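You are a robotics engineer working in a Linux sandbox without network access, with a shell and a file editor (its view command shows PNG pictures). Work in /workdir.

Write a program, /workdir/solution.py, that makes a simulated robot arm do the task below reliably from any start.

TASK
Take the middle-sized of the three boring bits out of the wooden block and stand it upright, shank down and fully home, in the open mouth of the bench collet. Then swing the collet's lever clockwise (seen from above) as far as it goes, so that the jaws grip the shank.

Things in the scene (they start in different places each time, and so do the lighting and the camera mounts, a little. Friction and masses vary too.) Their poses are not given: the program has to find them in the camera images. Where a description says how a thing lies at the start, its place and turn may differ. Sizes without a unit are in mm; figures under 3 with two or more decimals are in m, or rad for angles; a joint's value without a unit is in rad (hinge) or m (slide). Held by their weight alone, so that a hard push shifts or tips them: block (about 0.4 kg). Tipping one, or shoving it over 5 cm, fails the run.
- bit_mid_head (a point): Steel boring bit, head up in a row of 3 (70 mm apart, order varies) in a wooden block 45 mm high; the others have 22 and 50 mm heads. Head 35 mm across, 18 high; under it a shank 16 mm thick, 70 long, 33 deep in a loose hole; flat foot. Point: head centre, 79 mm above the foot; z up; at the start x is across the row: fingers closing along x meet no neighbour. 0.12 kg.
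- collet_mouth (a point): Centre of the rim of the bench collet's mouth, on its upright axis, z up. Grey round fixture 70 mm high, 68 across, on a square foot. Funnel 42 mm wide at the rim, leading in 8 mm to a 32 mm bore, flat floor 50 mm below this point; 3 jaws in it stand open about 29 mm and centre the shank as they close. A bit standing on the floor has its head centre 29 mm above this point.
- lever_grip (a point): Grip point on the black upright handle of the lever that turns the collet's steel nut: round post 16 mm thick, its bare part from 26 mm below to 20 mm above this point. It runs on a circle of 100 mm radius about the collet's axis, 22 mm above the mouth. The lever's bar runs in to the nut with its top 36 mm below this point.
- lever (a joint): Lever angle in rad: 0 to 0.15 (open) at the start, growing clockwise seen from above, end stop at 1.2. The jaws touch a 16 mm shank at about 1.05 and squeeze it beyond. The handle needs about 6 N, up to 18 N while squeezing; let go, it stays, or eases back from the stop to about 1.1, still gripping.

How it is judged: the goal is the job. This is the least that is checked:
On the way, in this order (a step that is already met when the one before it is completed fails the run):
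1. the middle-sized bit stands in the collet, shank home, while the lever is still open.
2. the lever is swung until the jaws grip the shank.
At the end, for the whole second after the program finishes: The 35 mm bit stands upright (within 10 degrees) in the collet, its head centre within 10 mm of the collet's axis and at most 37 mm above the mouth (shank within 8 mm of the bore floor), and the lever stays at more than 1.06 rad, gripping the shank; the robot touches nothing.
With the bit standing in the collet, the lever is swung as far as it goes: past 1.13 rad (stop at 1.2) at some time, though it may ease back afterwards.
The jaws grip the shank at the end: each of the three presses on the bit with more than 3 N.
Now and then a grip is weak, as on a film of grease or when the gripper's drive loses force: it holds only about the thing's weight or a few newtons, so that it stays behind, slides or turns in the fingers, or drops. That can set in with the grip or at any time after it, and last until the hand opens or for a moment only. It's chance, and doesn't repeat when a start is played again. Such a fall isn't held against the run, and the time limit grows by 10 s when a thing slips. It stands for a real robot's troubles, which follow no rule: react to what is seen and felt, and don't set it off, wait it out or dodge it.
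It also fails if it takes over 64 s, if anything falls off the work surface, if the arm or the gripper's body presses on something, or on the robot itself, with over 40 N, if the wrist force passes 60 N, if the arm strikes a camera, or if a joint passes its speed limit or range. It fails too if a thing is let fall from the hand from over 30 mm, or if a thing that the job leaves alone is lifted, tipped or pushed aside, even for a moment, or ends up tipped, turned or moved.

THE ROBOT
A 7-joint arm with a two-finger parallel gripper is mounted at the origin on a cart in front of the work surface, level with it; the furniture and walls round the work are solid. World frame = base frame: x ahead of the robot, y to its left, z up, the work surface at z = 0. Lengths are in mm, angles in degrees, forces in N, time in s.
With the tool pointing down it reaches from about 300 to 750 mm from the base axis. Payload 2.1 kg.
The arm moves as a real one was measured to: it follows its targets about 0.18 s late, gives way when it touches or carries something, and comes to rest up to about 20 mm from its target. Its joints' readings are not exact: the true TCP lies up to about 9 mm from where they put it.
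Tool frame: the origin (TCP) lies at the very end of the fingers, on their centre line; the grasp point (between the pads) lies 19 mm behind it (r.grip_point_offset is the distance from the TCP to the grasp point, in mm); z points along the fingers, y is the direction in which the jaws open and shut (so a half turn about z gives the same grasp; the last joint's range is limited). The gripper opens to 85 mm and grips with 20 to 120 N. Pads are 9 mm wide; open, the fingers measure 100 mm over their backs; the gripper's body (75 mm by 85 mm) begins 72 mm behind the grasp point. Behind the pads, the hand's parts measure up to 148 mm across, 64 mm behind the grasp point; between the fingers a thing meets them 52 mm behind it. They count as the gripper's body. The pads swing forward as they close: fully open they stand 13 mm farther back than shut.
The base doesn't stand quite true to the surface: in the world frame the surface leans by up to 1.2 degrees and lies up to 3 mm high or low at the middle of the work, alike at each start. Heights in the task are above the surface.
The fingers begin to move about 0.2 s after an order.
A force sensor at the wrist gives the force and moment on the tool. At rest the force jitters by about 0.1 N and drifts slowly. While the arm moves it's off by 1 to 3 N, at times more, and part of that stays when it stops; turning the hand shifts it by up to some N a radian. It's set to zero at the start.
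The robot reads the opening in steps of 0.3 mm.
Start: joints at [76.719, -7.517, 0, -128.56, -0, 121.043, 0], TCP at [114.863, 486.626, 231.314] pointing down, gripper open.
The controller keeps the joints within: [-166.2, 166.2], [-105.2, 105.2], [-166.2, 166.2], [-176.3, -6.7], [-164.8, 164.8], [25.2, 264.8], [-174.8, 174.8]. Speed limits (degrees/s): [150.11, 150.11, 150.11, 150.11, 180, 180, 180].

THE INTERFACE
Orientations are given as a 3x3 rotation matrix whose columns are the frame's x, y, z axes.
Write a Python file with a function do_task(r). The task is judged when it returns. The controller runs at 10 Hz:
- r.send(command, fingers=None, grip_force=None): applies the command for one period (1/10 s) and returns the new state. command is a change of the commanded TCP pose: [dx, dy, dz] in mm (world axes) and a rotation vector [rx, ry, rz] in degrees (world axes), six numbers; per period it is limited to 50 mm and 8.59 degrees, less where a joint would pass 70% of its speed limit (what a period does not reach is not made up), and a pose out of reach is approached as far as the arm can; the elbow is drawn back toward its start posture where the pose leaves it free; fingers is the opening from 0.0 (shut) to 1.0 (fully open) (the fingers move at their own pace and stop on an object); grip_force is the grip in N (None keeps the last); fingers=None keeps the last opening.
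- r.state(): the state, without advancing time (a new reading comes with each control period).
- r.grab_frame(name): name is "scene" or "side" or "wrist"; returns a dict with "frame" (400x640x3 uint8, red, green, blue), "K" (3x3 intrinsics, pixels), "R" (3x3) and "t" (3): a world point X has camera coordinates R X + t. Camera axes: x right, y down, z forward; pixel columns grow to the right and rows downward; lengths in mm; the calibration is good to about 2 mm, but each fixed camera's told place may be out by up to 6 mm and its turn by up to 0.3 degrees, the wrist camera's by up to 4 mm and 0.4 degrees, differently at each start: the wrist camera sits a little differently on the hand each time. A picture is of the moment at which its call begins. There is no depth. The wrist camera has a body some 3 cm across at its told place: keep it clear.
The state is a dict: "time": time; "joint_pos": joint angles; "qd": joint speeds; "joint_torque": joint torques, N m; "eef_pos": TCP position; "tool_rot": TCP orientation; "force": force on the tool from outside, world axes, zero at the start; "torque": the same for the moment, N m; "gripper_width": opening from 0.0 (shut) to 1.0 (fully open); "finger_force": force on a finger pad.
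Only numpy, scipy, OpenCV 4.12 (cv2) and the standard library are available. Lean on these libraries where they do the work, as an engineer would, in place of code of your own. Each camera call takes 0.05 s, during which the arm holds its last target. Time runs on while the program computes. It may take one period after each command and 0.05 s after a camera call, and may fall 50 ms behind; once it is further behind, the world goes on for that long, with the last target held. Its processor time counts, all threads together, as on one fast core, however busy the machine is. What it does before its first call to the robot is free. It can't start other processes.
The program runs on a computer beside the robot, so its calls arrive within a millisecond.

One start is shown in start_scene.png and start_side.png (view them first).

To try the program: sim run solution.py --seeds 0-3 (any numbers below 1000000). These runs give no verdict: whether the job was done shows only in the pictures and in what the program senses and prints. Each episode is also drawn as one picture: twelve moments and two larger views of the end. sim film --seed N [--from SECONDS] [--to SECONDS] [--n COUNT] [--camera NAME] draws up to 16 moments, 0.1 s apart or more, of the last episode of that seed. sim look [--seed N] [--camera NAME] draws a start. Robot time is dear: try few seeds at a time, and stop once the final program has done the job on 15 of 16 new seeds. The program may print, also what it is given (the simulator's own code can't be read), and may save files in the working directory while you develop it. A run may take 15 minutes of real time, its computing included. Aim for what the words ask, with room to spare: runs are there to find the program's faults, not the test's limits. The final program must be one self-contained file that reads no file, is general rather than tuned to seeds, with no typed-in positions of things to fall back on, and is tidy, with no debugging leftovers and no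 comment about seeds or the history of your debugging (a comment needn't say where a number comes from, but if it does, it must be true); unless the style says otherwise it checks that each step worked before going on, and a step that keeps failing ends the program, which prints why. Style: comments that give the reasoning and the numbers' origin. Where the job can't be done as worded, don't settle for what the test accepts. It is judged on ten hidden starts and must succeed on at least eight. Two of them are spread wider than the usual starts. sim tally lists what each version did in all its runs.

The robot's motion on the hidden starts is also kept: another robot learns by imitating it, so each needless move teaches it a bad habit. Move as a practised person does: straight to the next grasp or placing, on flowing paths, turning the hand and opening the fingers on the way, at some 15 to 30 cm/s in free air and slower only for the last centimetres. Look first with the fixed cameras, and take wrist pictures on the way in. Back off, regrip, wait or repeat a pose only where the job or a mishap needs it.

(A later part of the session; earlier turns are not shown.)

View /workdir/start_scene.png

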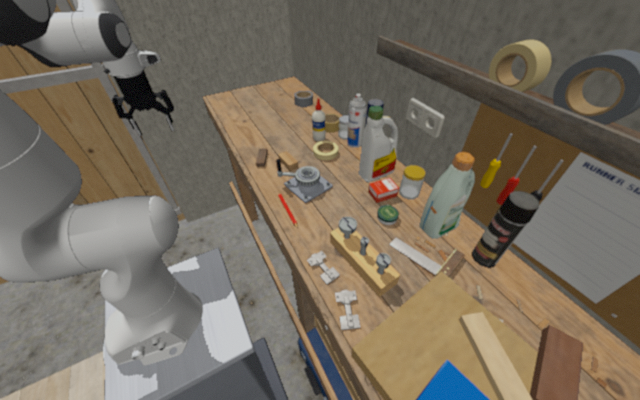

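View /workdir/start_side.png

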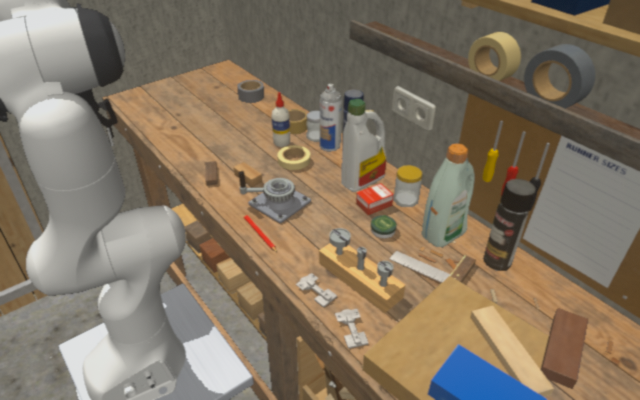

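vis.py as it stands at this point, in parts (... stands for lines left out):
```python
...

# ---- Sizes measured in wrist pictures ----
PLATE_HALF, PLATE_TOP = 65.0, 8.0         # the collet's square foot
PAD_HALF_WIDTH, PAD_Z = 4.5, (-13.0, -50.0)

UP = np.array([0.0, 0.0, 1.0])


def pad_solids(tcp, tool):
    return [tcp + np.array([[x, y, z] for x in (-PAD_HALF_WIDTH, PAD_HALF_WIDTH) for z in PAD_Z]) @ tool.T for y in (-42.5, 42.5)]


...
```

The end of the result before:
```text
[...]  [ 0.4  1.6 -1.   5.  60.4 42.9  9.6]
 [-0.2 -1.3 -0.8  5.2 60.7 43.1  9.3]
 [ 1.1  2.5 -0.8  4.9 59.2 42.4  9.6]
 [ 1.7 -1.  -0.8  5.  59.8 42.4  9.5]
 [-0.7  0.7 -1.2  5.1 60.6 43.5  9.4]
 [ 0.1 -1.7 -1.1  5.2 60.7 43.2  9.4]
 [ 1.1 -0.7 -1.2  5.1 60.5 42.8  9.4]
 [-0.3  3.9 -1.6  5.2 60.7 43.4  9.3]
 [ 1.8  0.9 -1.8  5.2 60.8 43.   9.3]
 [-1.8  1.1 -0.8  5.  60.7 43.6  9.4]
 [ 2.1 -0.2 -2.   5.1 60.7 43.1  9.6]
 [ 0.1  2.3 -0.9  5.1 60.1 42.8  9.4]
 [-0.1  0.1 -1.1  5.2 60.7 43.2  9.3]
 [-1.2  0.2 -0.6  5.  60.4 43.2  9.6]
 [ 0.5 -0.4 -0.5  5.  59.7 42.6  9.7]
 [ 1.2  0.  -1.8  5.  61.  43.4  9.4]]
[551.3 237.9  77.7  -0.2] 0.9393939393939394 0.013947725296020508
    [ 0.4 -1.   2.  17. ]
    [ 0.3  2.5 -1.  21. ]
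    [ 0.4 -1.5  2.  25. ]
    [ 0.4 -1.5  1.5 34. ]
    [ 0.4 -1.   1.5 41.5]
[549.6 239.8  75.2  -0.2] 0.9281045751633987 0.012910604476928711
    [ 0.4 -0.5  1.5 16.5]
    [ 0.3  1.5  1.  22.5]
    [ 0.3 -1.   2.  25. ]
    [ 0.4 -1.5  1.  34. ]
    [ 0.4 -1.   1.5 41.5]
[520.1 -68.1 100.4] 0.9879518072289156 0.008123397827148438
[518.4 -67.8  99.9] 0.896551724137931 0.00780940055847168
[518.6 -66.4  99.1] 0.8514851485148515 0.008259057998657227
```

```bash
cd /workdir; python3 - <<'E'
s=open('vis.py').read()
s=s.replace("PAD_HALF_WIDTH, PAD_Z = 4.5, (-13.0, -50.0)","PAD_HALF_WIDTH, PAD_HALF_GAP, PAD_Z = 5.0, 43.0, (-14.0, -61.4)")
s=s.replace("(-42.5, 42.5)","(-PAD_HALF_GAP, PAD_HALF_GAP)")
open('vis.py','w').write(s)
E
cat > ctl.py <<'E'


class Failure(Exception):
    """A step that cannot be completed."""


PERIOD, LAG = 0.1, 0.185
RAMP = 0.45
FAST = 280.0
Z = np.array([0, 0, 1.0, 0, 0])


def tool_rotation(pose):
    return Rotation.from_euler("ZYX", [pose[3], pose[4], np.pi])


def progress(t, duration):
    ramp = min(RAMP, duration / 2)
    def ramped(t):
        u = np.clip(t / ramp, 0, 1)
        return ramp * (u - np.sin(np.pi * u) / np.pi) / 2 + max(0.0, t - ramp)
    t = np.clip(t, 0, duration)
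    return (ramped(t) - ramped(t - duration + ramp)) / (duration - ramp)


def travel_time(distance, speed=FAST, turn=0.0):
    return max(abs(distance) / speed, abs(turn) / 1.0, 0.15) + RAMP


class Arm:
    def __init__(self, r):
        self.r = r
        self.state = r.state()
        yaw, pitch, _ = Rotation.from_matrix(self.state["tool_rot"]).as_euler("ZYX")
        self.base = np.array([*self.tcp, yaw, pitch])
        self.strokes = []
        self.clock = 0.0
        self.trim = np.zeros(6)
        self.sent = self.tcp, tool_rotation(self.base)
        self.history = [(self.state["time"], *self.base)]
        self.error = np.zeros(6)
        self.opening, self.grip = None, None

    tcp = property(lambda self: np.asarray(self.state["eef_pos"], float))
    tool = property(lambda self: np.asarray(self.state["tool_rot"], float))
    force = property(lambda self: np.asarray(self.state["force"], float))
    width = property(lambda self: 85.0 * self.state["gripper_width"])
    goal = property(lambda self: self.pose_at(np.inf))
    time_left = property(lambda self: max([s[0] + s[1] for s in self.strokes], default=-np.inf) - self.clock)

    def pose_at(self, t):
        return self.base + sum(path(progress(t - start, duration)) for start, duration, path in self.strokes)

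    def follow(self, path, duration, delay=0.0):
        self.strokes.append((self.clock + delay, duration, path))

    def move(self, change, duration, delay=0.0):
        change = np.pad(change, (0, 5 - len(change)))
        self.follow(lambda s: s * change, duration, delay)

    def halt(self):
        self.base, self.strokes = self.pose_at(self.clock), []

    def fingers(self, opening, grip=None):
        self.opening, self.grip = opening / 85.0, grip

    def step(self, servo=1.0):
        now = self.r.state()["time"]
        self.clock += PERIOD + min(now - self.state["time"], 0.06)
        pose = self.pose_at(self.clock)
        position = pose[:3] + self.trim[:3]
        rotation = Rotation.from_rotvec(self.trim[3:]) * tool_rotation(pose)
        shift, turn = position - self.sent[0], (rotation * self.sent[1].inv()).as_rotvec(degrees=True)
        self.state = self.r.send([*shift, *turn], fingers=self.opening, grip_force=self.grip)
        self.sent = position, rotation
        self.history = self.history[-8:] + [(self.state["time"], *pose)]
        times, *columns = np.transpose(self.history)
        due = np.array([np.interp(self.state["time"] - LAG, times, c) for c in columns])
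        self.error = np.append(due[:3] - self.tcp, (tool_rotation(due) * Rotation.from_matrix(self.tool).inv()).as_rotvec())
        self.trim = np.clip(self.trim + 0.25 * np.multiply(servo, self.error), -TRIM_LIMIT, TRIM_LIMIT)

    def finish(self, early=0.0, servo=1.0):
        while self.time_left > early:
            self.step(servo)


TRIM_LIMIT = np.array([30, 30, 30, 0.08, 0.08, 0.08])
GRIP_DEPTH = 16.0


def hand_yaw(azimuth, place):
    preferred = np.arctan2(place[1], place[0]) + np.radians(75)
    return preferred + wrap(azimuth - preferred, np.pi)


class Job:
    def __init__(self, r):
        self.r = r
        shots = [r.grab_frame(name) for name in ("side", "scene", "wrist")]
        self.arm = Arm(r)
        self.balance = white_balance(shots[2])
        view = View(shots[2], self.balance)
        pads = pad_solids(self.arm.tcp, self.arm.tool)
        shift, share = fit_outline(view, view.light, 0.15, lambda s: [p + s @ view.R for p in pads], np.zeros(3), np.full(3, 4.0), (10, 5, 3, 2))
        self.mount_shift = shift if share > 0.5 else np.zeros(3)
        views = [View(s, white_balance(s)) for s in shots[:2]]
        self.head, self.row, score, _ = find_row(views)
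        centre, _ = find_collet(views)
        plates, levers = [], []
        for v in views:
            plate, q = max((fit_outline(v, v.colour, 0.03, plate_solid, [*centre[:2], MOUTH_Z, turn], [15, 15, 0.1, 0.3], (6, 3, 2)) for turn in (-0.5, 0, 0.5)), key=lambda f: f[1])
            az = np.radians(np.arange(360.0))
            best = az[handle_score(v, (plate[:3] + LEVER_R * heading(az))[None]).argmax()]
            plates.append(plate); levers.append(best)
        self.plate = np.append(np.mean(plates, axis=0)[:3], plates[0][3])
        self.lever = levers[0] + wrap(levers[1] - levers[0]) / 2
        print("survey", self.head, np.degrees(self.row), self.plate, np.degrees(levers), shift, share)

    def look(self):
        return View(self.r.grab_frame("wrist"), self.balance, self.mount_shift)

    def pick(self):
        arm = self.arm
        yaw = hand_yaw(self.row, self.head)
        change = np.array([*self.head[:2], self.head[2] + 45, yaw, 0]) - arm.goal
        duration = travel_time(np.hypot(*change[:2]), turn=change[3])
        arm.move(change * (1 - Z), duration)
        arm.move(change * Z, 1.2, duration - 1.0)
        arm.finish(early=1.2)
        arm.fingers(62)
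        fixes, descending = 0, False
        while arm.time_left > 0 or not descending:
            if arm.tcp[2] > self.head[2] + 12:
                view = self.look()
                u, v = view.project(self.head)
                if v > 45:
                    guess = self.head
                    if not fixes:
                        grid = plane(*(c + np.arange(-70, 71, 2.0) for c in self.head[:2]), self.head[2] + 5)
                        score = blob_score(view.at(view.steel, grid), 2.0, HEAD_R, (HEAD_R + 3, HEAD_R + 10))
                        score[np.linalg.norm(grid - self.head, axis=2) > 32] = -1
                        guess = grid[peak(score)] - 5 * UP
                    head, share = fit_outline(view, view.colour, 0.04, head_solid, guess, [8, 8, 6], (8, 4, 2))
                    print("head %.2f" % arm.state["time"], head, "%.2f" % share)
                    if share > 0.6:
                        fixes += 1
                        head = head if fixes == 1 else (head + self.head) / 2
                        arm.move(head - self.head, 0.5)
                        self.head = head
            if not descending and fixes >= 2 and arm.pose_at(arm.clock)[2] < self.head[2] + 80:
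                arm.move(-(45 + GRIP_DEPTH) * Z, 0.95)
                descending = True
            if arm.time_left < -1:
                raise Failure("no head")
            arm.step()
        for _ in range(6):
            if np.linalg.norm(arm.error[:2]) < 1.5:
                break
            arm.step()
        arm.fingers(0, 50)
        self.close()
        print("grip %.2f" % arm.state["time"], arm.width, arm.tool.T @ (self.head - arm.tcp), arm.force)
        self.held = arm.tool.T @ (self.head - arm.tcp) * [1, 0, 1]

    def close(self):
        arm = self.arm
        for k in range(15):
            before = arm.width
            arm.step(1.0 if k < 2 else 0.0)
            if k >= 2 and abs(arm.width - before) < 0.7 and (arm.state["finger_force"] > 5 or k > 5):
                return

    def seat(self):
        arm = self.arm
        yaw = hand_yaw(self.lever, self.plate)
        rot = tool_rotation([0, 0, 0, yaw, 0]).as_matrix()
        foot = rot @ (self.held + [0, 0, FOOT_TO_HEAD])
        lift = 108.0
        arm.move(lift * Z, 0.95)
        self.plate[2] += self.head[2] - HEAD_Z
        change = np.array([*(self.plate[:3] - foot + 18 * UP), yaw, 0]) - arm.goal
        duration = travel_time(np.hypot(*change[:2]), turn=change[3])
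        arm.move(change * (1 - Z), duration, 0.55)
        arm.move(change * Z, 0.9, 0.55 + duration - 0.6)
        fixes = 0
        while arm.time_left > 0.25 or np.linalg.norm(arm.error[:2]) > 2.5:
            arm.step()
            if np.linalg.norm((arm.tcp - self.plate[:3])[:2]) < 130 and fixes < 5:
                view = self.look()
                plate, share = fit_outline(view, view.colour, 0.04, plate_solid, self.plate, [12, 12, 6, 0.1], (22, 10, 4, 2), last_row=245)
                print("plate %.2f" % arm.state["time"], plate, "%.2f" % share)
                if share > 0.6:
                    fixes += 1
                    plate = plate if fixes == 1 else (plate + self.plate) / 2
                    arm.move((plate - self.plate)[:3], 0.4)
                    self.plate = plate
            if arm.time_left < -1:
                break
        rest = arm.force
        home = self.plate[2] - 50 - foot[2]
        arm.move((home + 6 - arm.goal[2]) * Z, 1.1)
        arm.move(-20 * Z, 1.4, 0.75)
        while arm.time_left > -0.3:
            arm.step(1.0 if arm.tcp[2] > home + 45 else 0.0)
            if arm.force[2] - rest[2] > 4:
                break
        print("contact %.2f" % arm.state["time"], arm.tcp[2] - home, arm.force - rest)
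        arm.halt()
        arm.move((arm.tcp[2] - arm.goal[2]) * Z, 0.2)
        self.look()
        arm.fingers(55)
        while arm.width < 42:
            arm.step(0.0)

    def swing(self):
        arm = self.arm
        mouth = self.plate[:3]
        def grip_pose(azimuth):
            place = mouth + LEVER_R * heading(azimuth) + 17 * UP
            return np.array([*place, hand_yaw(self.lever, self.plate) + azimuth - self.lever, 0])
        change = grip_pose(self.lever) - arm.goal
        arm.move(change * Z, 0.4)
        arm.move(change * (1 - Z), 1.0)
        while arm.time_left > 0:
            arm.step()
            if arm.time_left < 0.5:
                view = self.look()
                x, share = fit_outline(view, view.light, 0.3, lambda x: handle_solid(mouth + [*x, 0], self.lever), [0, 0], [5, 5], (12, 5, 2), last_row=340)
                print("handle %.2f" % arm.state["time"], x, share)
        arm.fingers(0, 60)
        self.close()
        rest = arm.force
        print("handle grip", arm.width, arm.force)
        start = grip_pose(self.lever)
        arm.follow(lambda s: grip_pose(self.lever - 1.0 * s) - start, 1.3)
        arm.follow(lambda s: grip_pose(self.lever - 1.0 - 0.5 * s) - grip_pose(self.lever - 1.0), 1.8, 0.85)
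        while arm.time_left > -0.3:
            arm.step(0.0)
            az = np.arctan2(*(arm.tcp - mouth)[1::-1])
            push = (arm.force - rest) @ heading(az + np.pi / 2)
            print("swing %.2f %.3f %.1f %.1f %.1f" % (arm.state["time"], wrap(self.lever - az), push, (arm.force - rest) @ heading(az), np.hypot(*(arm.tcp - mouth)[:2])), arm.width, arm.error[:3])
            if push > 27:
                break
        arm.halt()
        arm.move(grip_pose(self.lever + wrap(az - self.lever)) - arm.goal, 0.4)
        arm.fingers(45)
        while arm.width < 28:
            arm.step(0.0)
        arm.move(60 * Z, 0.8)
        arm.finish()
        self.look()


def do_task(r):
    np.set_printoptions(precision=1, suppress=True)
    job = Job(r)
    job.pick()
    job.seat()
    job.swing()
E
cat > wrap.txt <<'E'


_inner = do_task
def do_task(r):
    import pickle, time
    class P:
        grip_point_offset = r.grip_point_offset
        def __init__(s): s.log=[]; s.fr=[]
        def state(s): return r.state()
        def send(s,c,fingers=None,grip_force=None):
            st=r.send(c,fingers=fingers,grip_force=grip_force); s.log.append((c,fingers,st)); return st
        def grab_frame(s,n):
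            st=r.state(); f=r.grab_frame(n); s.fr.append((n,f,st)); return f
    p=P()
    try: _inner(p)
    finally:
        f=p.fr[0][1]; name='%.0f_%.0f'%tuple(f['t'][:2]*10)
        print('log',name)
        pickle.dump((p.log,p.fr),open('/workdir/logs/%s.pkl'%name,'wb'))
E
mkdir -p logs; cat vis.py ctl.py wrap.txt > dev.py; sim run dev.py --seeds 0
```

```text
seed 0: ran (17.3 s, 0.15 s of it while the program computed)
  peaks (forces smoothed over 0.04 s; joint_speed as a share of its limit): {'wrist_N': 13.92, 'joint_speed': 0.37}
  printed:
    survey [516. -60.  91.] 88.0 [540.7 246.7  70.   -0.2] [123. 122.] [1.  1.9 0.2] 0.9340659340659341
    head 2.65 [525.7 -71.4  96.2] 0.72
    head 2.80 [521.8 -70.4 100.9] 0.98
    head 2.95 [520.4 -69.9 100.5] 0.99
    head 3.10 [519.2 -70.1 101.6] 0.91
    head 3.25 [519.1 -69.4 100.2] 0.90
    head 3.40 [519.2 -68.6  99.3] 0.88
    grip 5.15 32.30497658079625 [ -1.1   1.5 -13.8] [-2.1  0.2  0.4]
    plate 6.85 [548.4 235.3  78.2  -0.2] 0.82
    plate 7.00 [549.8 236.2  75.1  -0.2] 0.94
    plate 7.15 [550.5 236.4  75.   -0.2] 0.96
    plate 7.30 [550.8 236.5  75.   -0.2] 0.95
    plate 7.45 [550.8 237.   74.9  -0.2] 0.96
    contact 9.60 -4.061725454401724 [ 0.  -1.1  4.6]
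    handle 10.55 [0. 0.] 0.0
    handle 10.70 [-0.   3.9] 0.6226415094339622
    handle 10.85 [2.1 4.2] 0.4838709677419355
    handle 11.00 [1.8 4.9] 0.5113636363636364
    handle grip 12.157786885245901 [-3.3  2.4 -2.4]
    swing 11.75 0.011 0.2 -0.7 101.6 12.157786885245901 [-0.1 -2.  -1. ]
    swing 11.85 0.011 0.5 -0.4 101.6 12.157786885245901 [-0. -2. -1.]
    swing 11.95 0.011 0.6 -0.6 101.6 12.157786885245901 [ 0.7 -1.5 -1. ]
    swing 12.05 0.012 3.6 0.5 101.5 12.157786885245901 [ 3.7  0.3 -1.1]
    swing 12.15 0.022 3.1 1.1 101.1 12.157786885245901 [ 9.1  3.6 -1.2]
    swing 12.25 0.069 3.2 2.5 100.8 11.810421545667447 [14.5  5.6 -1.2]
    swing 12.35 0.152 1.5 2.3 100.6 11.810421545667447 [18.1  5.3 -1.2]
    swing 12.45 0.263 3.4 3.0 100.5 11.810421545667447 [19.3  3.4 -1.1]
    swing 12.55 0.380 1.1 4.1 100.4 11.810421545667447 [19.6  1.3 -1.1]
    swing 12.65 0.498 0.2 3.5 100.1 11.810421545667447 [19.6 -0.7 -1. ]
    swing 12.75 0.614 1.2 2.9 99.7 11.810421545667447 [19.4 -2.6 -1. ]
    swing 12.85 0.718 0.2 3.6 99.4 11.810421545667447 [19.  -4.3 -1. ]
    swing 12.95 0.803 -0.9 2.9 99.0 11.810421545667447 [18.3 -5.3 -1.1]
    swing 13.05 0.863 -1.4 3.0 98.7 11.810421545667447 [17.6 -5.9 -1.1]
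    swing 13.15 0.907 -2.3 3.3 98.5 11.810421545667447 [17.  -6.2 -1.1]
    swing 13.25 0.945 -1.8 3.7 98.3 11.810421545667447 [16.7 -6.6 -1.2]
    swing 13.35 0.982 -2.7 3.9 98.1 11.810421545667447 [16.6 -7.  -1.2]
    swing 13.45 1.010 -0.7 4.3 98.0 11.810421545667447 [17.2 -7.9 -1.2]
    swing 13.55 1.030 -0.7 4.2 97.8 11.810421545667447 [18.4 -9.1 -1.3]
    swing 13.65 1.051 -0.2 3.7 97.7 11.810421545667447 [ 19.5 -10.4  -1.3]
    swing 13.75 1.072 0.1 4.3 97.5 11.810421545667447 [ 20.6 -11.8  -1.3]
    swing 13.85 1.089 1.7 4.2 97.3 11.810421545667447 [ 21.9 -13.4  -1.3]
    swing 13.95 1.095 2.8 3.9 97.0 11.810421545667447 [ 24.1 -15.5  -1.2]
    swing 14.05 1.099 2.5 5.5 96.8 11.463056206088995 [ 26.4 -17.8  -1.3]
    swing 14.15 1.107 3.4 5.0 96.7 11.463056206088995 [ 28.  -19.9  -1.2]
    swing 14.25 1.112 3.2 4.8 96.5 11.463056206088995 [ 29.3 -21.5  -1.2]
    swing 14.35 1.113 3.4 5.0 96.4 11.463056206088995 [ 30.1 -22.5  -1.2]
    swing 14.45 1.112 3.2 4.5 96.4 11.115690866510539 [ 30.4 -22.8  -1.2]
    swing 14.55 1.112 3.3 4.4 96.3 11.115690866510539 [ 30.4 -22.8  -1.2]
    swing 14.65 1.111 3.1 4.1 96.3 11.115690866510539 [ 30.5 -22.9  -1.2]
    log -3201_3118
seed 0 drawn, picture: /workdir/pics/film_26_0.png
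1 run
```

View /workdir/pics/film_26_0.png

```bash
cd /workdir; cat > show.py <<'E'
import pickle,cv2,sys,numpy as np,glob,os
np.set_printoptions(precision=1,suppress=True,linewidth=200)
f=sorted(glob.glob('logs/*'),key=os.path.getmtime)[-1] if sys.argv[1]=='last' else 'logs/%s.pkl'%sys.argv[1]
log,fr=pickle.load(open(f,'rb'));t0,t1=map(float,sys.argv[2:4])
if len(sys.argv)<5 or sys.argv[4]!='q':
  c=np.array([114.863,486.626,231.314])
  for cm,fi,s in log:
    c=c+cm[:3]
    if t0<=s['time']<=t1: print('%.2f'%s['time'],s['eef_pos'],c-s['eef_pos'],s['force'],s['torque']*10,'w %.1f ff %.1f'%(85*s['gripper_width'],s['finger_force']),np.degrees(s['tool_rot'][:2,2]))
T=[]
for n,f,s in fr:
    if t0<=s['time']<=t1:
        im=f['frame'].copy();cv2.putText(im,'%.2f'%s['time'],(5,25),0,.8,(0,255,255),2);T.append(im)
if len(T)>15:T=[T[int(i)] for i in np.linspace(0,len(T)-1,15)]
while len(T)%3:T.append(0*T[0])
if T:cv2.imwrite('o.png',np.vstack([np.hstack(T[i:i+3]) for i in range(0,len(T),3)])[...,::-1])
E
python3 show.py last 2.5 20
```

View /workdir/o.png

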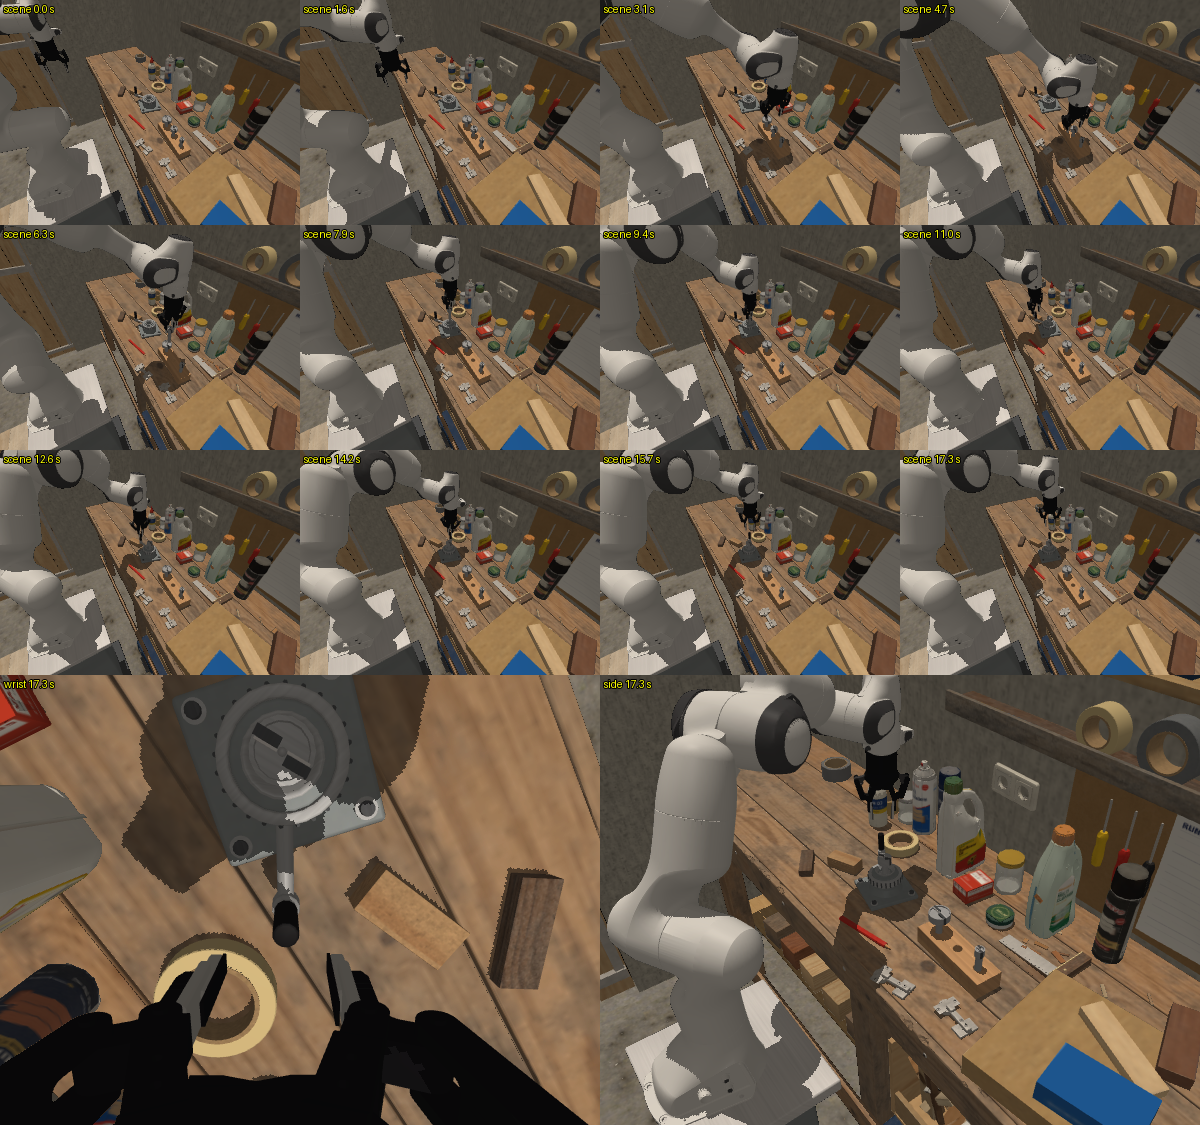

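```text
2.50 [406.2  75.2 229.4] [ 50.9 -50.9 -15.5] [-2.2  0.1  0.3] [-0.6  0.8  0. ] w 79.2 ff 0.0 [0.1 1.1]
2.65 [434.6  41.  219.2] [ 51.3 -52.3 -25.1] [-0.9 -0.1  0.9] [-1.1  0.7 -0. ] w 62.2 ff 0.0 [0.5 0.4]
2.80 [461.8   7.2 201.3] [ 51.5 -53.2 -26.9] [-0.2 -0.1 -1.3] [-1.2  0.7  0. ] w 61.8 ff 0.0 [0.5 0.3]
2.95 [488.  -26.  181.2] [ 45.9 -45.7 -25.2] [-0.4 -0.3  0.8] [-1.4  0.6 -0. ] w 61.8 ff 0.0 [0.2 0.6]
3.10 [511.5 -56.2 162.4] [ 28.6 -23.7 -26.6] [0.1 0.3 0.9] [-1.7  0.2 -0. ] w 61.8 ff 0.0 [0.  0.3]
3.25 [525.9 -75.1 141.9] [ 13.5  -5.1 -26.3] [-0.8 -1.3  0.6] [-1.2  0.2 -0. ] w 61.8 ff 0.0 [-0.3 -0.8]
3.40 [530.3 -79.3 120.1] [  7.    0.9 -21.8] [-2.3 -0.6 -0. ] [-0.3  0.9 -0. ] w 61.8 ff 0.0 [-0.7 -1.7]
3.55 [532.4 -77.5 102.3] [  2.2   1.6 -15.7] [-1.1 -0.5 -1.2] [0.1 0.5 0. ] w 61.8 ff 0.0 [-0.9 -2. ]
3.65 [532.6 -76.   92.7] [-1.2  2.2 -9. ] [-1.9  0.3 -0.7] [0.3 0.4 0. ] w 61.8 ff 0.0 [-0.9 -1.9]
3.75 [531.  -74.7  84.5] [-2.7  2.7 -0.9] [-1.5  0.4 -1.1] [ 0.1  0.5 -0.1] w 61.8 ff 0.0 [-0.9 -1.7]
3.85 [528.4 -74.2  79.3] [-2.9  3.5  4.9] [-1.6  0.2 -0.1] [0.1 1.  0.1] w 61.8 ff 0.0 [-0.9 -1.5]
3.95 [526.6 -74.5  76.1] [-3.3  5.   9.4] [-1.7  0.5 -0.5] [-0.1  0.7 -0.1] w 61.8 ff 0.0 [-0.8 -1.3]
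4.05 [525.2 -74.1  74.8] [-3.7  5.9 12.6] [-1.5  0.2 -0.3] [-0.1  0.7  0. ] w 61.8 ff 0.0 [-0.7 -1. ]
4.15 [523.9 -72.8  75.6] [-3.8  5.8 14.1] [-1.6  0.  -0.2] [-0.2  0.7 -0. ] w 61.8 ff 0.0 [-0.5 -0.5]
4.25 [522.7 -70.7  77.8] [-3.7  4.6 14. ] [-1.4 -0.3  0.5] [-0.4  0.7  0. ] w 61.8 ff 0.0 [-0.3  0. ]
4.35 [521.7 -68.5  80.6] [-3.5  2.8 12.7] [-1.7 -0.4 -0.4] [-0.5  0.9  0.1] w 61.8 ff 0.0 [-0.   0.6]
4.45 [521.  -66.4  83.3] [-3.3  0.5 10.9] [-1.3  0.6 -0.2] [-0.5  0.9 -0. ] w 61.8 ff 0.0 [0.2 1.1]
4.55 [520.2 -65.   85.2] [-2.9 -1.5  9.1] [-1.3  0.7  0.4] [-0.5  1.   0.1] w 61.8 ff 0.0 [0.4 1.3]
4.65 [519.4 -64.9  86.2] [-2.3 -2.7  7.7] [-1.5  0.4  0.2] [-0.5  1.1  0.1] w 61.8 ff 0.0 [0.4 1.3]
4.75 [518.8 -65.6  86.4] [-1.6 -3.1  6.9] [-1.9 -0.2  0.7] [-0.5  1.1  0.1] w 61.8 ff 0.0 [0.4 1.2]
4.85 [518.4 -66.6  86. ] [-1.1 -3.   6.7] [-1.7 -0.2 -0.1] [-0.6  1.   0.1] w 48.6 ff 0.0 [0.3 1. ]
4.95 [518.2 -67.5  85.6] [-0.9 -2.1  7.1] [-3.7  1.3  9.9] [2.6 5.6 0.2] w 33.7 ff 15.0 [0.3 0.8]
5.05 [518.6 -67.8  86.5] [-1.2 -1.8  6.2] [-2.   0.1 -0.8] [-0.6  1.   0.1] w 32.3 ff 51.6 [0.4 0.7]
5.15 [518.1 -67.9  86. ] [-0.8 -1.7  6.7] [-2.1  0.2  0.4] [-0.5  0.5  0. ] w 32.3 ff 51.7 [0.3 0.7]
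5.25 [518.  -67.8  85.7] [-0.7 -1.7  7.8] [-2.1 -0.3  1.7] [-0.3  0.1  0.1] w 33.7 ff 18.7 [0.3 0.7]
5.35 [518.1 -67.8  85.7] [-0.4 -2.1 12.9] [-1.6  0.5  0.6] [-0.5  0.4  0. ] w 33.7 ff 18.5 [0.3 0.7]
5.45 [518.1 -68.3  86. ] [ 0.  -2.  24.8] [-2.1  0.1 -1.3] [-0.6  1.3  0. ] w 33.7 ff 18.4 [0.3 0.5]
5.55 [519.  -69.1  88.7] [-0.5 -1.4 40.9] [-1.6  0.3 -1.1] [-0.7  0.7 -0.1] w 33.7 ff 18.4 [0.5 0.2]
5.65 [519.  -68.9  97. ] [-0.4 -1.7 55. ] [-2.6  0.3 -1.9] [-0.6  1.3  0. ] w 33.7 ff 18.4 [ 0.5 -0.1]
5.75 [518.8 -67.8 113.3] [-0.1 -2.7 61.6] [-1.6 -0.6 -1.8] [-0.4  1.3 -0. ] w 33.7 ff 18.4 [ 0.4 -0.1]
5.85 [519.4 -66.7 136.4] [-0.3 -0.6 57.5] [-1.3 -0.4 -1.9] [-0.5  1.1  0. ] w 33.7 ff 18.4 [0.3 0.1]
5.95 [520.2 -65.2 161.7] [-0.3  8.9 43.6] [ 0.1 -0.3  0.5] [-1.1  0.9  0. ] w 33.7 ff 18.4 [0.4 0.3]
6.05 [520.6 -60.6 183.4] [ 0.5 24.2 25.8] [-1.7 -1.   0.6] [-1.9  1.1 -0. ] w 33.7 ff 18.2 [0.7 0.6]
6.15 [520.9 -49.  197.1] [ 1.8 38.6 11.7] [-2.6 -1.   1.2] [-2.1  1.3 -0.1] w 33.7 ff 18.2 [0.8 0.7]
6.25 [521.5 -29.5 202. ] [ 3.  46.6  4.9] [-3.7 -1.6  0.5] [-1.8  1.4 -0. ] w 33.7 ff 18.2 [0.8 0.7]
6.35 [521.7  -3.3 201.4] [ 4.7 48.4  2.9] [-3.3 -1.   0.4] [-1.4  1.1  0. ] w 33.7 ff 18.2 [0.6 0.7]
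6.45 [521.   26.5 199.3] [ 7.8 46.9  2.6] [-3.4  0.6 -1.5] [-0.7  1.5  0.1] w 33.7 ff 18.2 [0.4 0.5]
6.55 [520.8  56.4 196.7] [10.9 44.7  3.3] [-5.8 -1.4 -1.7] [-0.4  1.8  0. ] w 33.7 ff 18.2 [0.1 0.3]
6.65 [522.   85.  194.3] [13.3 43.4  4.6] [-2.9 -0.4 -1.5] [-0.4  1.7  0.1] w 33.7 ff 18.2 [-0.   0.2]
6.75 [524.1 112.1 192.3] [14.8 43.5  5.8] [-4.4 -0.7 -1. ] [-0.6  1.8  0.2] w 33.7 ff 18.2 [-0.1  0. ]
6.85 [527.  138.4 191. ] [15.5 44.5  5.9] [-3.3 -0.8  0.4] [-0.7  1.7  0.1] w 33.7 ff 18.2 [-0.2 -0.2]
7.00 [531.6 176.2 189.6] [16.8 40.5  1.9] [-5.4  0.3 -0.4] [0.1 1.9 0. ] w 33.7 ff 18.2 [-0.2 -0.3]
7.15 [536.6 207.9 186.4] [19.2 21.1 -4.7] [-5.2  1.1  0.7] [0.2 2.  0. ] w 33.7 ff 18.2 [-0.2 -0.4]
7.30 [542.1 228.8 178.7] [16.   4.1 -7. ] [-6.2  0.1 -1.3] [ 0.4  1.7 -0.1] w 33.7 ff 18.2 [-0.3 -0.5]
7.45 [545.6 233.7 167.4] [14.   0.3 -1.3] [-6.1 -0.6 -1.3] [-1.3  1.2  0. ] w 33.7 ff 18.2 [-1.  -0.7]
7.60 [547.5 234.7 158.7] [13.2  0.2  6.3] [-6.3 -0.9 -1.9] [-0.8  1.5  0. ] w 33.7 ff 18.2 [-1.4 -0.9]
7.70 [548.8 235.3 156.1] [12.5  0.4  9.2] [-6.5 -0.9 -1.7] [-0.9  1.6 -0.1] w 33.7 ff 18.2 [-1.4 -0.8]
7.80 [550.3 236.  155.8] [11.2  0.3  9.8] [-6.3 -0.8 -1.2] [-1.1  1.8 -0.1] w 33.7 ff 18.2 [-1.1 -0.7]
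7.90 [552.1 236.8 156.4] [ 9.2 -0.2  7.5] [-6.5 -0.8 -0.7] [-1.1  1.8 -0. ] w 33.7 ff 18.2 [-0.8 -0.5]
8.00 [553.9 237.6 156.9] [ 6.9 -0.8  1.9] [-6.9 -1.5 -1.1] [-1.2  2.  -0. ] w 33.7 ff 18.2 [-0.4 -0.4]
8.10 [555.6 238.3 156.8] [ 4.2 -1.6 -6.1] [-6.1 -1.  -0.3] [-1.2  1.7  0. ] w 33.7 ff 18.2 [-0.1 -0.2]
8.20 [556.3 238.8 153.5] [  2.1  -2.2 -12.9] [-6.9 -1.1 -0.2] [-1.2  1.8 -0.1] w 33.7 ff 18.2 [ 0.2 -0.1]
8.30 [555.8 238.8 146. ] [  1.   -2.5 -16.2] [-5.8 -1.6 -0.6] [-1.1  2.  -0.1] w 33.7 ff 18.2 [ 0.3 -0. ]
8.40 [554.4 238.5 135.4] [  0.9  -2.5 -16.5] [-6.6 -1.7 -0.1] [-1.1  2.1 -0. ] w 33.7 ff 18.2 [0.3 0. ]
8.50 [552.8 238.1 123.8] [  1.4  -2.4 -14.5] [-6.4 -1.  -1. ] [-1.   2.1 -0. ] w 33.7 ff 17.6 [0.2 0.1]
8.60 [551.1 237.6 112.3] [ 2.3 -1.9 -9.4] [-6.2 -2.  -1.9] [-1.4  2.2 -0. ] w 33.7 ff 17.6 [0.1 0.1]
8.70 [549.8 237.  102.2] [ 3.7 -1.4 -2.7] [-6.6 -2.1 -1.3] [-1.3  2.2 -0. ] w 33.7 ff 17.6 [-0.  0.]
8.80 [549.  236.8  95.2] [ 4.4 -1.1  2.4] [-6.1 -1.2 -1.9] [-1.3  2.1  0. ] w 33.7 ff 17.6 [-0.2 -0. ]
8.90 [549.  236.8  91.5] [ 4.5 -1.1  4.1] [-6.7 -1.6 -1.7] [-1.3  2.1  0.1] w 33.7 ff 17.6 [-0.2 -0. ]
9.00 [549.2 236.8  90.1] [ 4.3 -1.2  3.4] [-6.6 -1.6 -0.9] [-1.3  2.1  0. ] w 33.7 ff 17.6 [-0.2 -0. ]
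9.10 [549.4 236.8  89.4] [ 4.1 -1.2  1.9] [-6.8 -1.4 -1. ] [-1.3  2.1  0. ] w 33.7 ff 17.6 [-0.1 -0. ]
9.20 [549.4 236.8  88.4] [ 4.  -1.2  0.8] [-6.5 -1.7 -1.1] [-1.2  2.1 -0. ] w 33.7 ff 17.6 [-0.1 -0. ]
9.30 [549.9 236.9  87.7] [ 3.6 -1.2 -0.6] [-6.8 -1.7  1.4] [-2.1  3.6 -0. ] w 33.7 ff 17.9 [ 0. -0.]
9.40 [550.1 236.7  87.6] [ 3.4 -1.1 -2.6] [-6.8 -1.7  2.1] [-2.1  3.6  0. ] w 33.7 ff 18.0 [ 0.1 -0. ]
9.50 [550.3 236.6  87.3] [ 3.1 -1.  -4.3] [-7.1 -1.7  2.2] [-2.5  3.8 -0. ] w 33.7 ff 18.2 [ 0.2 -0. ]
9.60 [550.4 236.5  86.3] [ 3.1 -0.8 -4.8] [-6.5 -2.   2.9] [-2.4  3.8  0. ] w 33.7 ff 18.6 [ 0.2 -0. ]
9.75 [551.2 236.8  85.8] [ 2.3 -1.1  3.7] [-7.4 -2.3  5.1] [-3.1  5.3  0.1] w 32.3 ff 50.5 [0.4 0. ]
9.85 [551.2 236.8  85.8] [ 2.3 -1.2  4.4] [-7. -2.  4.] [-2.8  4.9  0.1] w 32.3 ff 50.3 [0.4 0. ]
9.95 [551.1 236.9  85.6] [ 2.4 -1.2  4.6] [-6.5 -1.5  0.7] [-1.2  2.1  0.1] w 45.9 ff 0.0 [0.4 0. ]
10.05 [551.  237.   85.6] [ 2.1 -0.8  5.1] [-6.7 -1.5  0.3] [-1.1  2.2 -0. ] w 54.9 ff 0.0 [ 0.4 -0. ]
10.15 [550.9 237.3  85.6] [-0.5  3.   7.7] [-6.4 -1.4 -0. ] [-1.2  2.2  0.1] w 54.9 ff 0.0 [ 0.4 -0. ]
10.25 [550.3 238.6  85.6] [-5.8 10.6 10.3] [-7.1 -1.8  0.3] [-1.6  2.2 -0.1] w 54.9 ff 0.0 [ 0.4 -0. ]
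10.35 [548.4 242.9  85.6] [-12.7  19.6  11.2] [-6.2 -2.9 -0.4] [-1.8  1.9 -0.1] w 54.9 ff 0.0 [ 0.4 -0. ]
10.45 [544.6 251.8  85.9] [-19.   26.   11.9] [-6.5 -1.4 -0.5] [-1.8  1.9 -0.1] w 54.9 ff 0.0 [0.4 0. ]
10.55 [538.3 265.7  86.7] [-23.4  27.4  12.6] [-5.6 -2.2  0.8] [-1.5  2.  -0. ] w 54.9 ff 0.0 [0.5 0.1]
10.70 [525.1 291.4  88.5] [-23.6  20.3  12.1] [-5.4 -1.6  1.6] [-0.5  2.4  0. ] w 54.9 ff 0.0 [0.5 0.3]
10.85 [511.6 312.4  90.1] [-17.    6.3  11.5] [-7.5 -1.6 -0.6] [-0.5  2.6 -0. ] w 54.9 ff 0.0 [0.5 0.5]
11.00 [501.8 324.3  91.2] [-9.2 -6.  10.8] [-6.6 -0.7 -0.3] [-0.4  2.6  0. ] w 54.9 ff 0.0 [0.4 0.5]
11.15 [498.1 325.8  92. ] [-6.5 -8.9 10.3] [-6.8 -1.5 -0.2] [-1.3  2.1  0. ] w 54.9 ff 0.0 [0.2 0.4]
11.25 [497.2 325.   92.3] [-5.9 -9.3 10. ] [-6.6 -1.3  0.2] [-1.1  2.2  0. ] w 54.9 ff 0.0 [0.2 0.3]
11.35 [496.4 324.   92.4] [-5.2 -9.4  9.9] [-6.9 -1.2 -0. ] [-1.1  2.2 -0. ] w 41.7 ff 0.0 [0.1 0.3]
11.45 [496.1 322.8  92.4] [-4.8 -8.1  9.9] [-6.6 -1.4 -0.3] [-1.1  2.1  0. ] w 26.7 ff 0.0 [0.  0.2]
11.55 [496.9 323.   92.9] [-5.6 -8.4  9.4] [-4.   0.9  5.7] [ 2.3 -1.8  0.3] w 12.5 ff 51.8 [0.1 0.3]
11.65 [496.9 323.   93.2] [-5.7 -8.3  9.1] [-3.3  2.4 -2.4] [ 7.6 -4.9 -0. ] w 12.2 ff 61.6 [0.2 0.3]
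11.75 [496.9 323.   93.2] [-5.3 -8.1  9.1] [-3.   1.7 -3.1] [ 6.4 -5.8 -0. ] w 12.2 ff 61.6 [0.2 0.3]
11.85 [496.9 323.   93.2] [-2.7 -6.5  9.1] [-3.5  1.9 -2.4] [ 6.9 -5.3  0.3] w 12.2 ff 61.5 [0.2 0.3]
11.95 [496.9 323.   93.2] [ 3.3 -3.2  9.1] [-3.5  1.6 -2. ] [ 6.6 -2.3  1.8] w 12.2 ff 61.6 [0.2 0.2]
12.05 [497.  322.9  93.2] [12.7  1.   9. ] [-6.6  1.  -1.7] [3.1 4.3 5.3] w 12.2 ff 61.8 [0.2 0.2]
12.15 [498.1 323.1  93.3] [22.7  4.2  8.9] [-6.5  1.8 -3. ] [7.7 7.3 6.4] w 12.2 ff 58.9 [ 0.2 -0. ]
12.25 [502.4 325.2  93.4] [30.   4.4  8.9] [-7.3  3.1 -2.8] [6.1 7.5 5.7] w 11.8 ff 58.1 [ 0.2 -0.2]
12.35 [510.  328.7  93.3] [34.2  1.6  9. ] [-5.6  3.9 -4.2] [8.9 6.7 5.8] w 11.8 ff 57.7 [ 0.2 -0.3]
12.45 [520.4 332.6  93.2] [35.5 -2.8  9. ] [-7.5  4.3 -1.6] [10.7  6.8  5.3] w 11.8 ff 57.6 [ 0.3 -0.1]
12.55 [531.9 335.3  93.2] [35.6 -7.5  9.1] [-5.2  6.2 -1.7] [12.7  6.7  4.6] w 11.8 ff 57.4 [0.3 0.1]
12.65 [543.6 336.5  93.2] [ 34.1 -11.7   9.1] [-3.8  5.9 -2.1] [14.3  6.   4. ] w 11.8 ff 57.2 [0.3 0.2]
12.75 [555.2 336.3  93.2] [ 30.4 -14.6   9.1] [-4.4  5.4 -1.4] [15.4  5.5  3.2] w 11.8 ff 57.3 [0.4 0.3]
12.85 [565.5 334.9  93.2] [ 25.3 -15.7   9.1] [-3.   6.1 -2. ] [15.5  4.9  2.3] w 11.8 ff 58.3 [0.5 0.4]
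12.95 [573.6 332.9  93.2] [ 20.7 -15.6   9.1] [-1.8  5.  -1.3] [14.9  5.   1.6] w 11.8 ff 58.2 [0.5 0.4]
13.05 [579.3 331.1  93.2] [ 18.2 -15.7   9. ] [-1.1  5.  -1.7] [14.2  4.6  1.3] w 11.8 ff 58.2 [0.6 0.4]
13.15 [583.4 329.5  93.3] [ 17.3 -16.1   9. ] [-0.   4.8 -2.3] [13.8  4.   1.3] w 11.8 ff 58.4 [0.6 0.3]
13.25 [586.8 328.   93.3] [ 16.9 -16.7   9. ] [-0.2  5.2 -2.3] [13.8  3.7  1.4] w 11.8 ff 58.3 [0.7 0.2]
13.35 [590.1 326.4  93.4] [ 16.6 -17.4   8.9] [ 0.8  4.9 -1.9] [14.   3.4  1.4] w 11.8 ff 58.2 [0.8 0.2]
13.45 [592.5 325.2  93.4] [ 17.  -18.4   8.9] [-0.8  6.  -1.2] [15.1  5.6  2.2] w 11.8 ff 58.5 [0.8 0.1]
13.55 [594.2 324.2  93.4] [ 18.1 -19.9   8.9] [-0.8  5.9 -2.1] [15.6  6.   3.4] w 11.8 ff 59.0 [0.7 0.1]
13.65 [596.  323.1  93.4] [ 19.  -21.4   8.9] [-1.4  5.6 -2.4] [16.6  7.1  4.4] w 11.8 ff 59.4 [0.6 0.1]
13.75 [597.7 322.   93.4] [ 19.9 -22.9   8.8] [-1.3  6.3 -1.7] [18.   7.9  5.4] w 11.8 ff 59.9 [0.6 0.2]
13.85 [599.  321.   93.4] [ 21.1 -24.7   8.9] [-2.7  7.  -1.4] [21.9 11.6  5.4] w 11.8 ff 59.5 [0.4 0.2]
13.95 [599.4 320.5  93.4] [ 23.  -26.8   8.9] [-3.8  7.2 -1.1] [22.8 14.1  5. ] w 11.8 ff 58.7 [0.2 0.3]
14.05 [599.6 320.1  93.4] [ 24.5 -28.6   8.9] [-2.7  8.4 -2.4] [25.1 13.7  5. ] w 11.5 ff 58.9 [-0.   0.4]
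14.15 [600.2 319.6  93.4] [ 24.8 -29.3   8.9] [-3.7  8.5 -1.8] [24.1 17.9  4.9] w 11.5 ff 57.9 [-0.1  0.5]
14.25 [600.5 319.2  93.4] [ 24.8 -29.3   8.9] [-3.5  8.2 -1.7] [26.9 18.   4.7] w 11.5 ff 57.6 [-0.3  0.6]
14.35 [600.5 319.   93.4] [ 24.8 -29.1   8.9] [-3.6  8.5 -1.7] [28.2 18.1  4.4] w 11.5 ff 57.0 [-0.3  0.6]
14.45 [600.5 319.   93.4] [ 24.8 -29.1   8.9] [-3.8  7.9 -1.4] [26.5 18.1  4.5] w 11.1 ff 57.1 [-0.4  0.6]
14.55 [600.4 319.   93.3] [ 24.9 -29.1   8.9] [-3.8  7.9 -1.3] [26.1 18.3  4.2] w 11.1 ff 56.8 [-0.4  0.7]
14.65 [600.4 319.1  93.3] [ 24.9 -29.2   9. ] [-3.9  7.5 -1.3] [25.2 18.1  4.3] w 11.1 ff 57.0 [-0.5  0.8]
14.75 [600.4 319.1  93.3] [ 22.4 -26.9   9. ] [-3.8  6.9 -0.9] [23.1 17.5  4.4] w 11.1 ff 57.2 [-0.6  0.9]
14.85 [600.2 319.4  93.2] [ 10.8 -16.5   9.1] [-3.1  4.6  0.7] [17.6 15.7  4. ] w 11.1 ff 57.6 [-0.6  1. ]
14.95 [600.3 317.6  92.5] [-1.  -4.1  9.8] [ 1.4 -1.  -2.5] [ 3.2  5.2 -0.2] w 24.7 ff 1.4 [-0.5  0.4]
15.05 [601.  315.7  92.2] [-4.3  0.2 10.1] [ 3.4 -2.6  0.9] [-0.9 -1.4 -0.2] w 39.6 ff 0.0 [-0.2 -0.2]
15.15 [600.4 317.   92.5] [-3.7 -1.1 10.5] [ 2.3 -0.8 -0.2] [-0.6 -0.9 -0.1] w 45.2 ff 0.0 [-0.1 -0.4]
15.25 [599.3 319.5  93.2] [-1.6 -2.9 14.4] [ 3.2 -0.7 -0.2] [-0.3 -0.8 -0.2] w 45.2 ff 0.0 [-0.1 -0.4]
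15.35 [598.9 321.6  94.8] [-0.3 -4.3 22.9] [ 2.9 -1.4 -0.9] [-0.3 -0.6 -0.1] w 45.2 ff 0.0 [ 0.1 -0.4]
15.45 [599.7 323.1  99.1] [-0.3 -5.6 32.6] [ 3.2 -0.1  0. ] [-0.1 -0.7 -0.2] w 45.2 ff 0.0 [ 0.3 -0.1]
15.55 [600.4 323.4 107.4] [-0.4 -6.2 38.5] [ 2.3 -1.8 -1.2] [-0.4 -0.5 -0.1] w 45.2 ff 0.0 [0.6 0.1]
15.65 [600.3 322.7 120.1] [ 0.2 -5.7 36.7] [ 3.5 -2.3 -0.6] [-0.5 -0.5 -0.1] w 45.2 ff 0.0 [0.5 0.2]
15.75 [600.4 321.8 135.2] [ 0.6 -5.  27.4] [ 3.7 -1.3  0.3] [-0.5 -0.6 -0.1] w 45.2 ff 0.0 [0.5 0.3]
15.85 [600.5 321.2 148.3] [ 1.  -4.3 15.7] [ 2.6 -0.6  0.9] [-0.5 -0.5 -0.1] w 45.2 ff 0.0 [0.4 0.3]
15.95 [600.5 321.  156.1] [ 1.4 -3.8  7.7] [ 2.5 -0.3  0.9] [-0.5 -0.5 -0.1] w 45.2 ff 0.0 [0.4 0.3]
```

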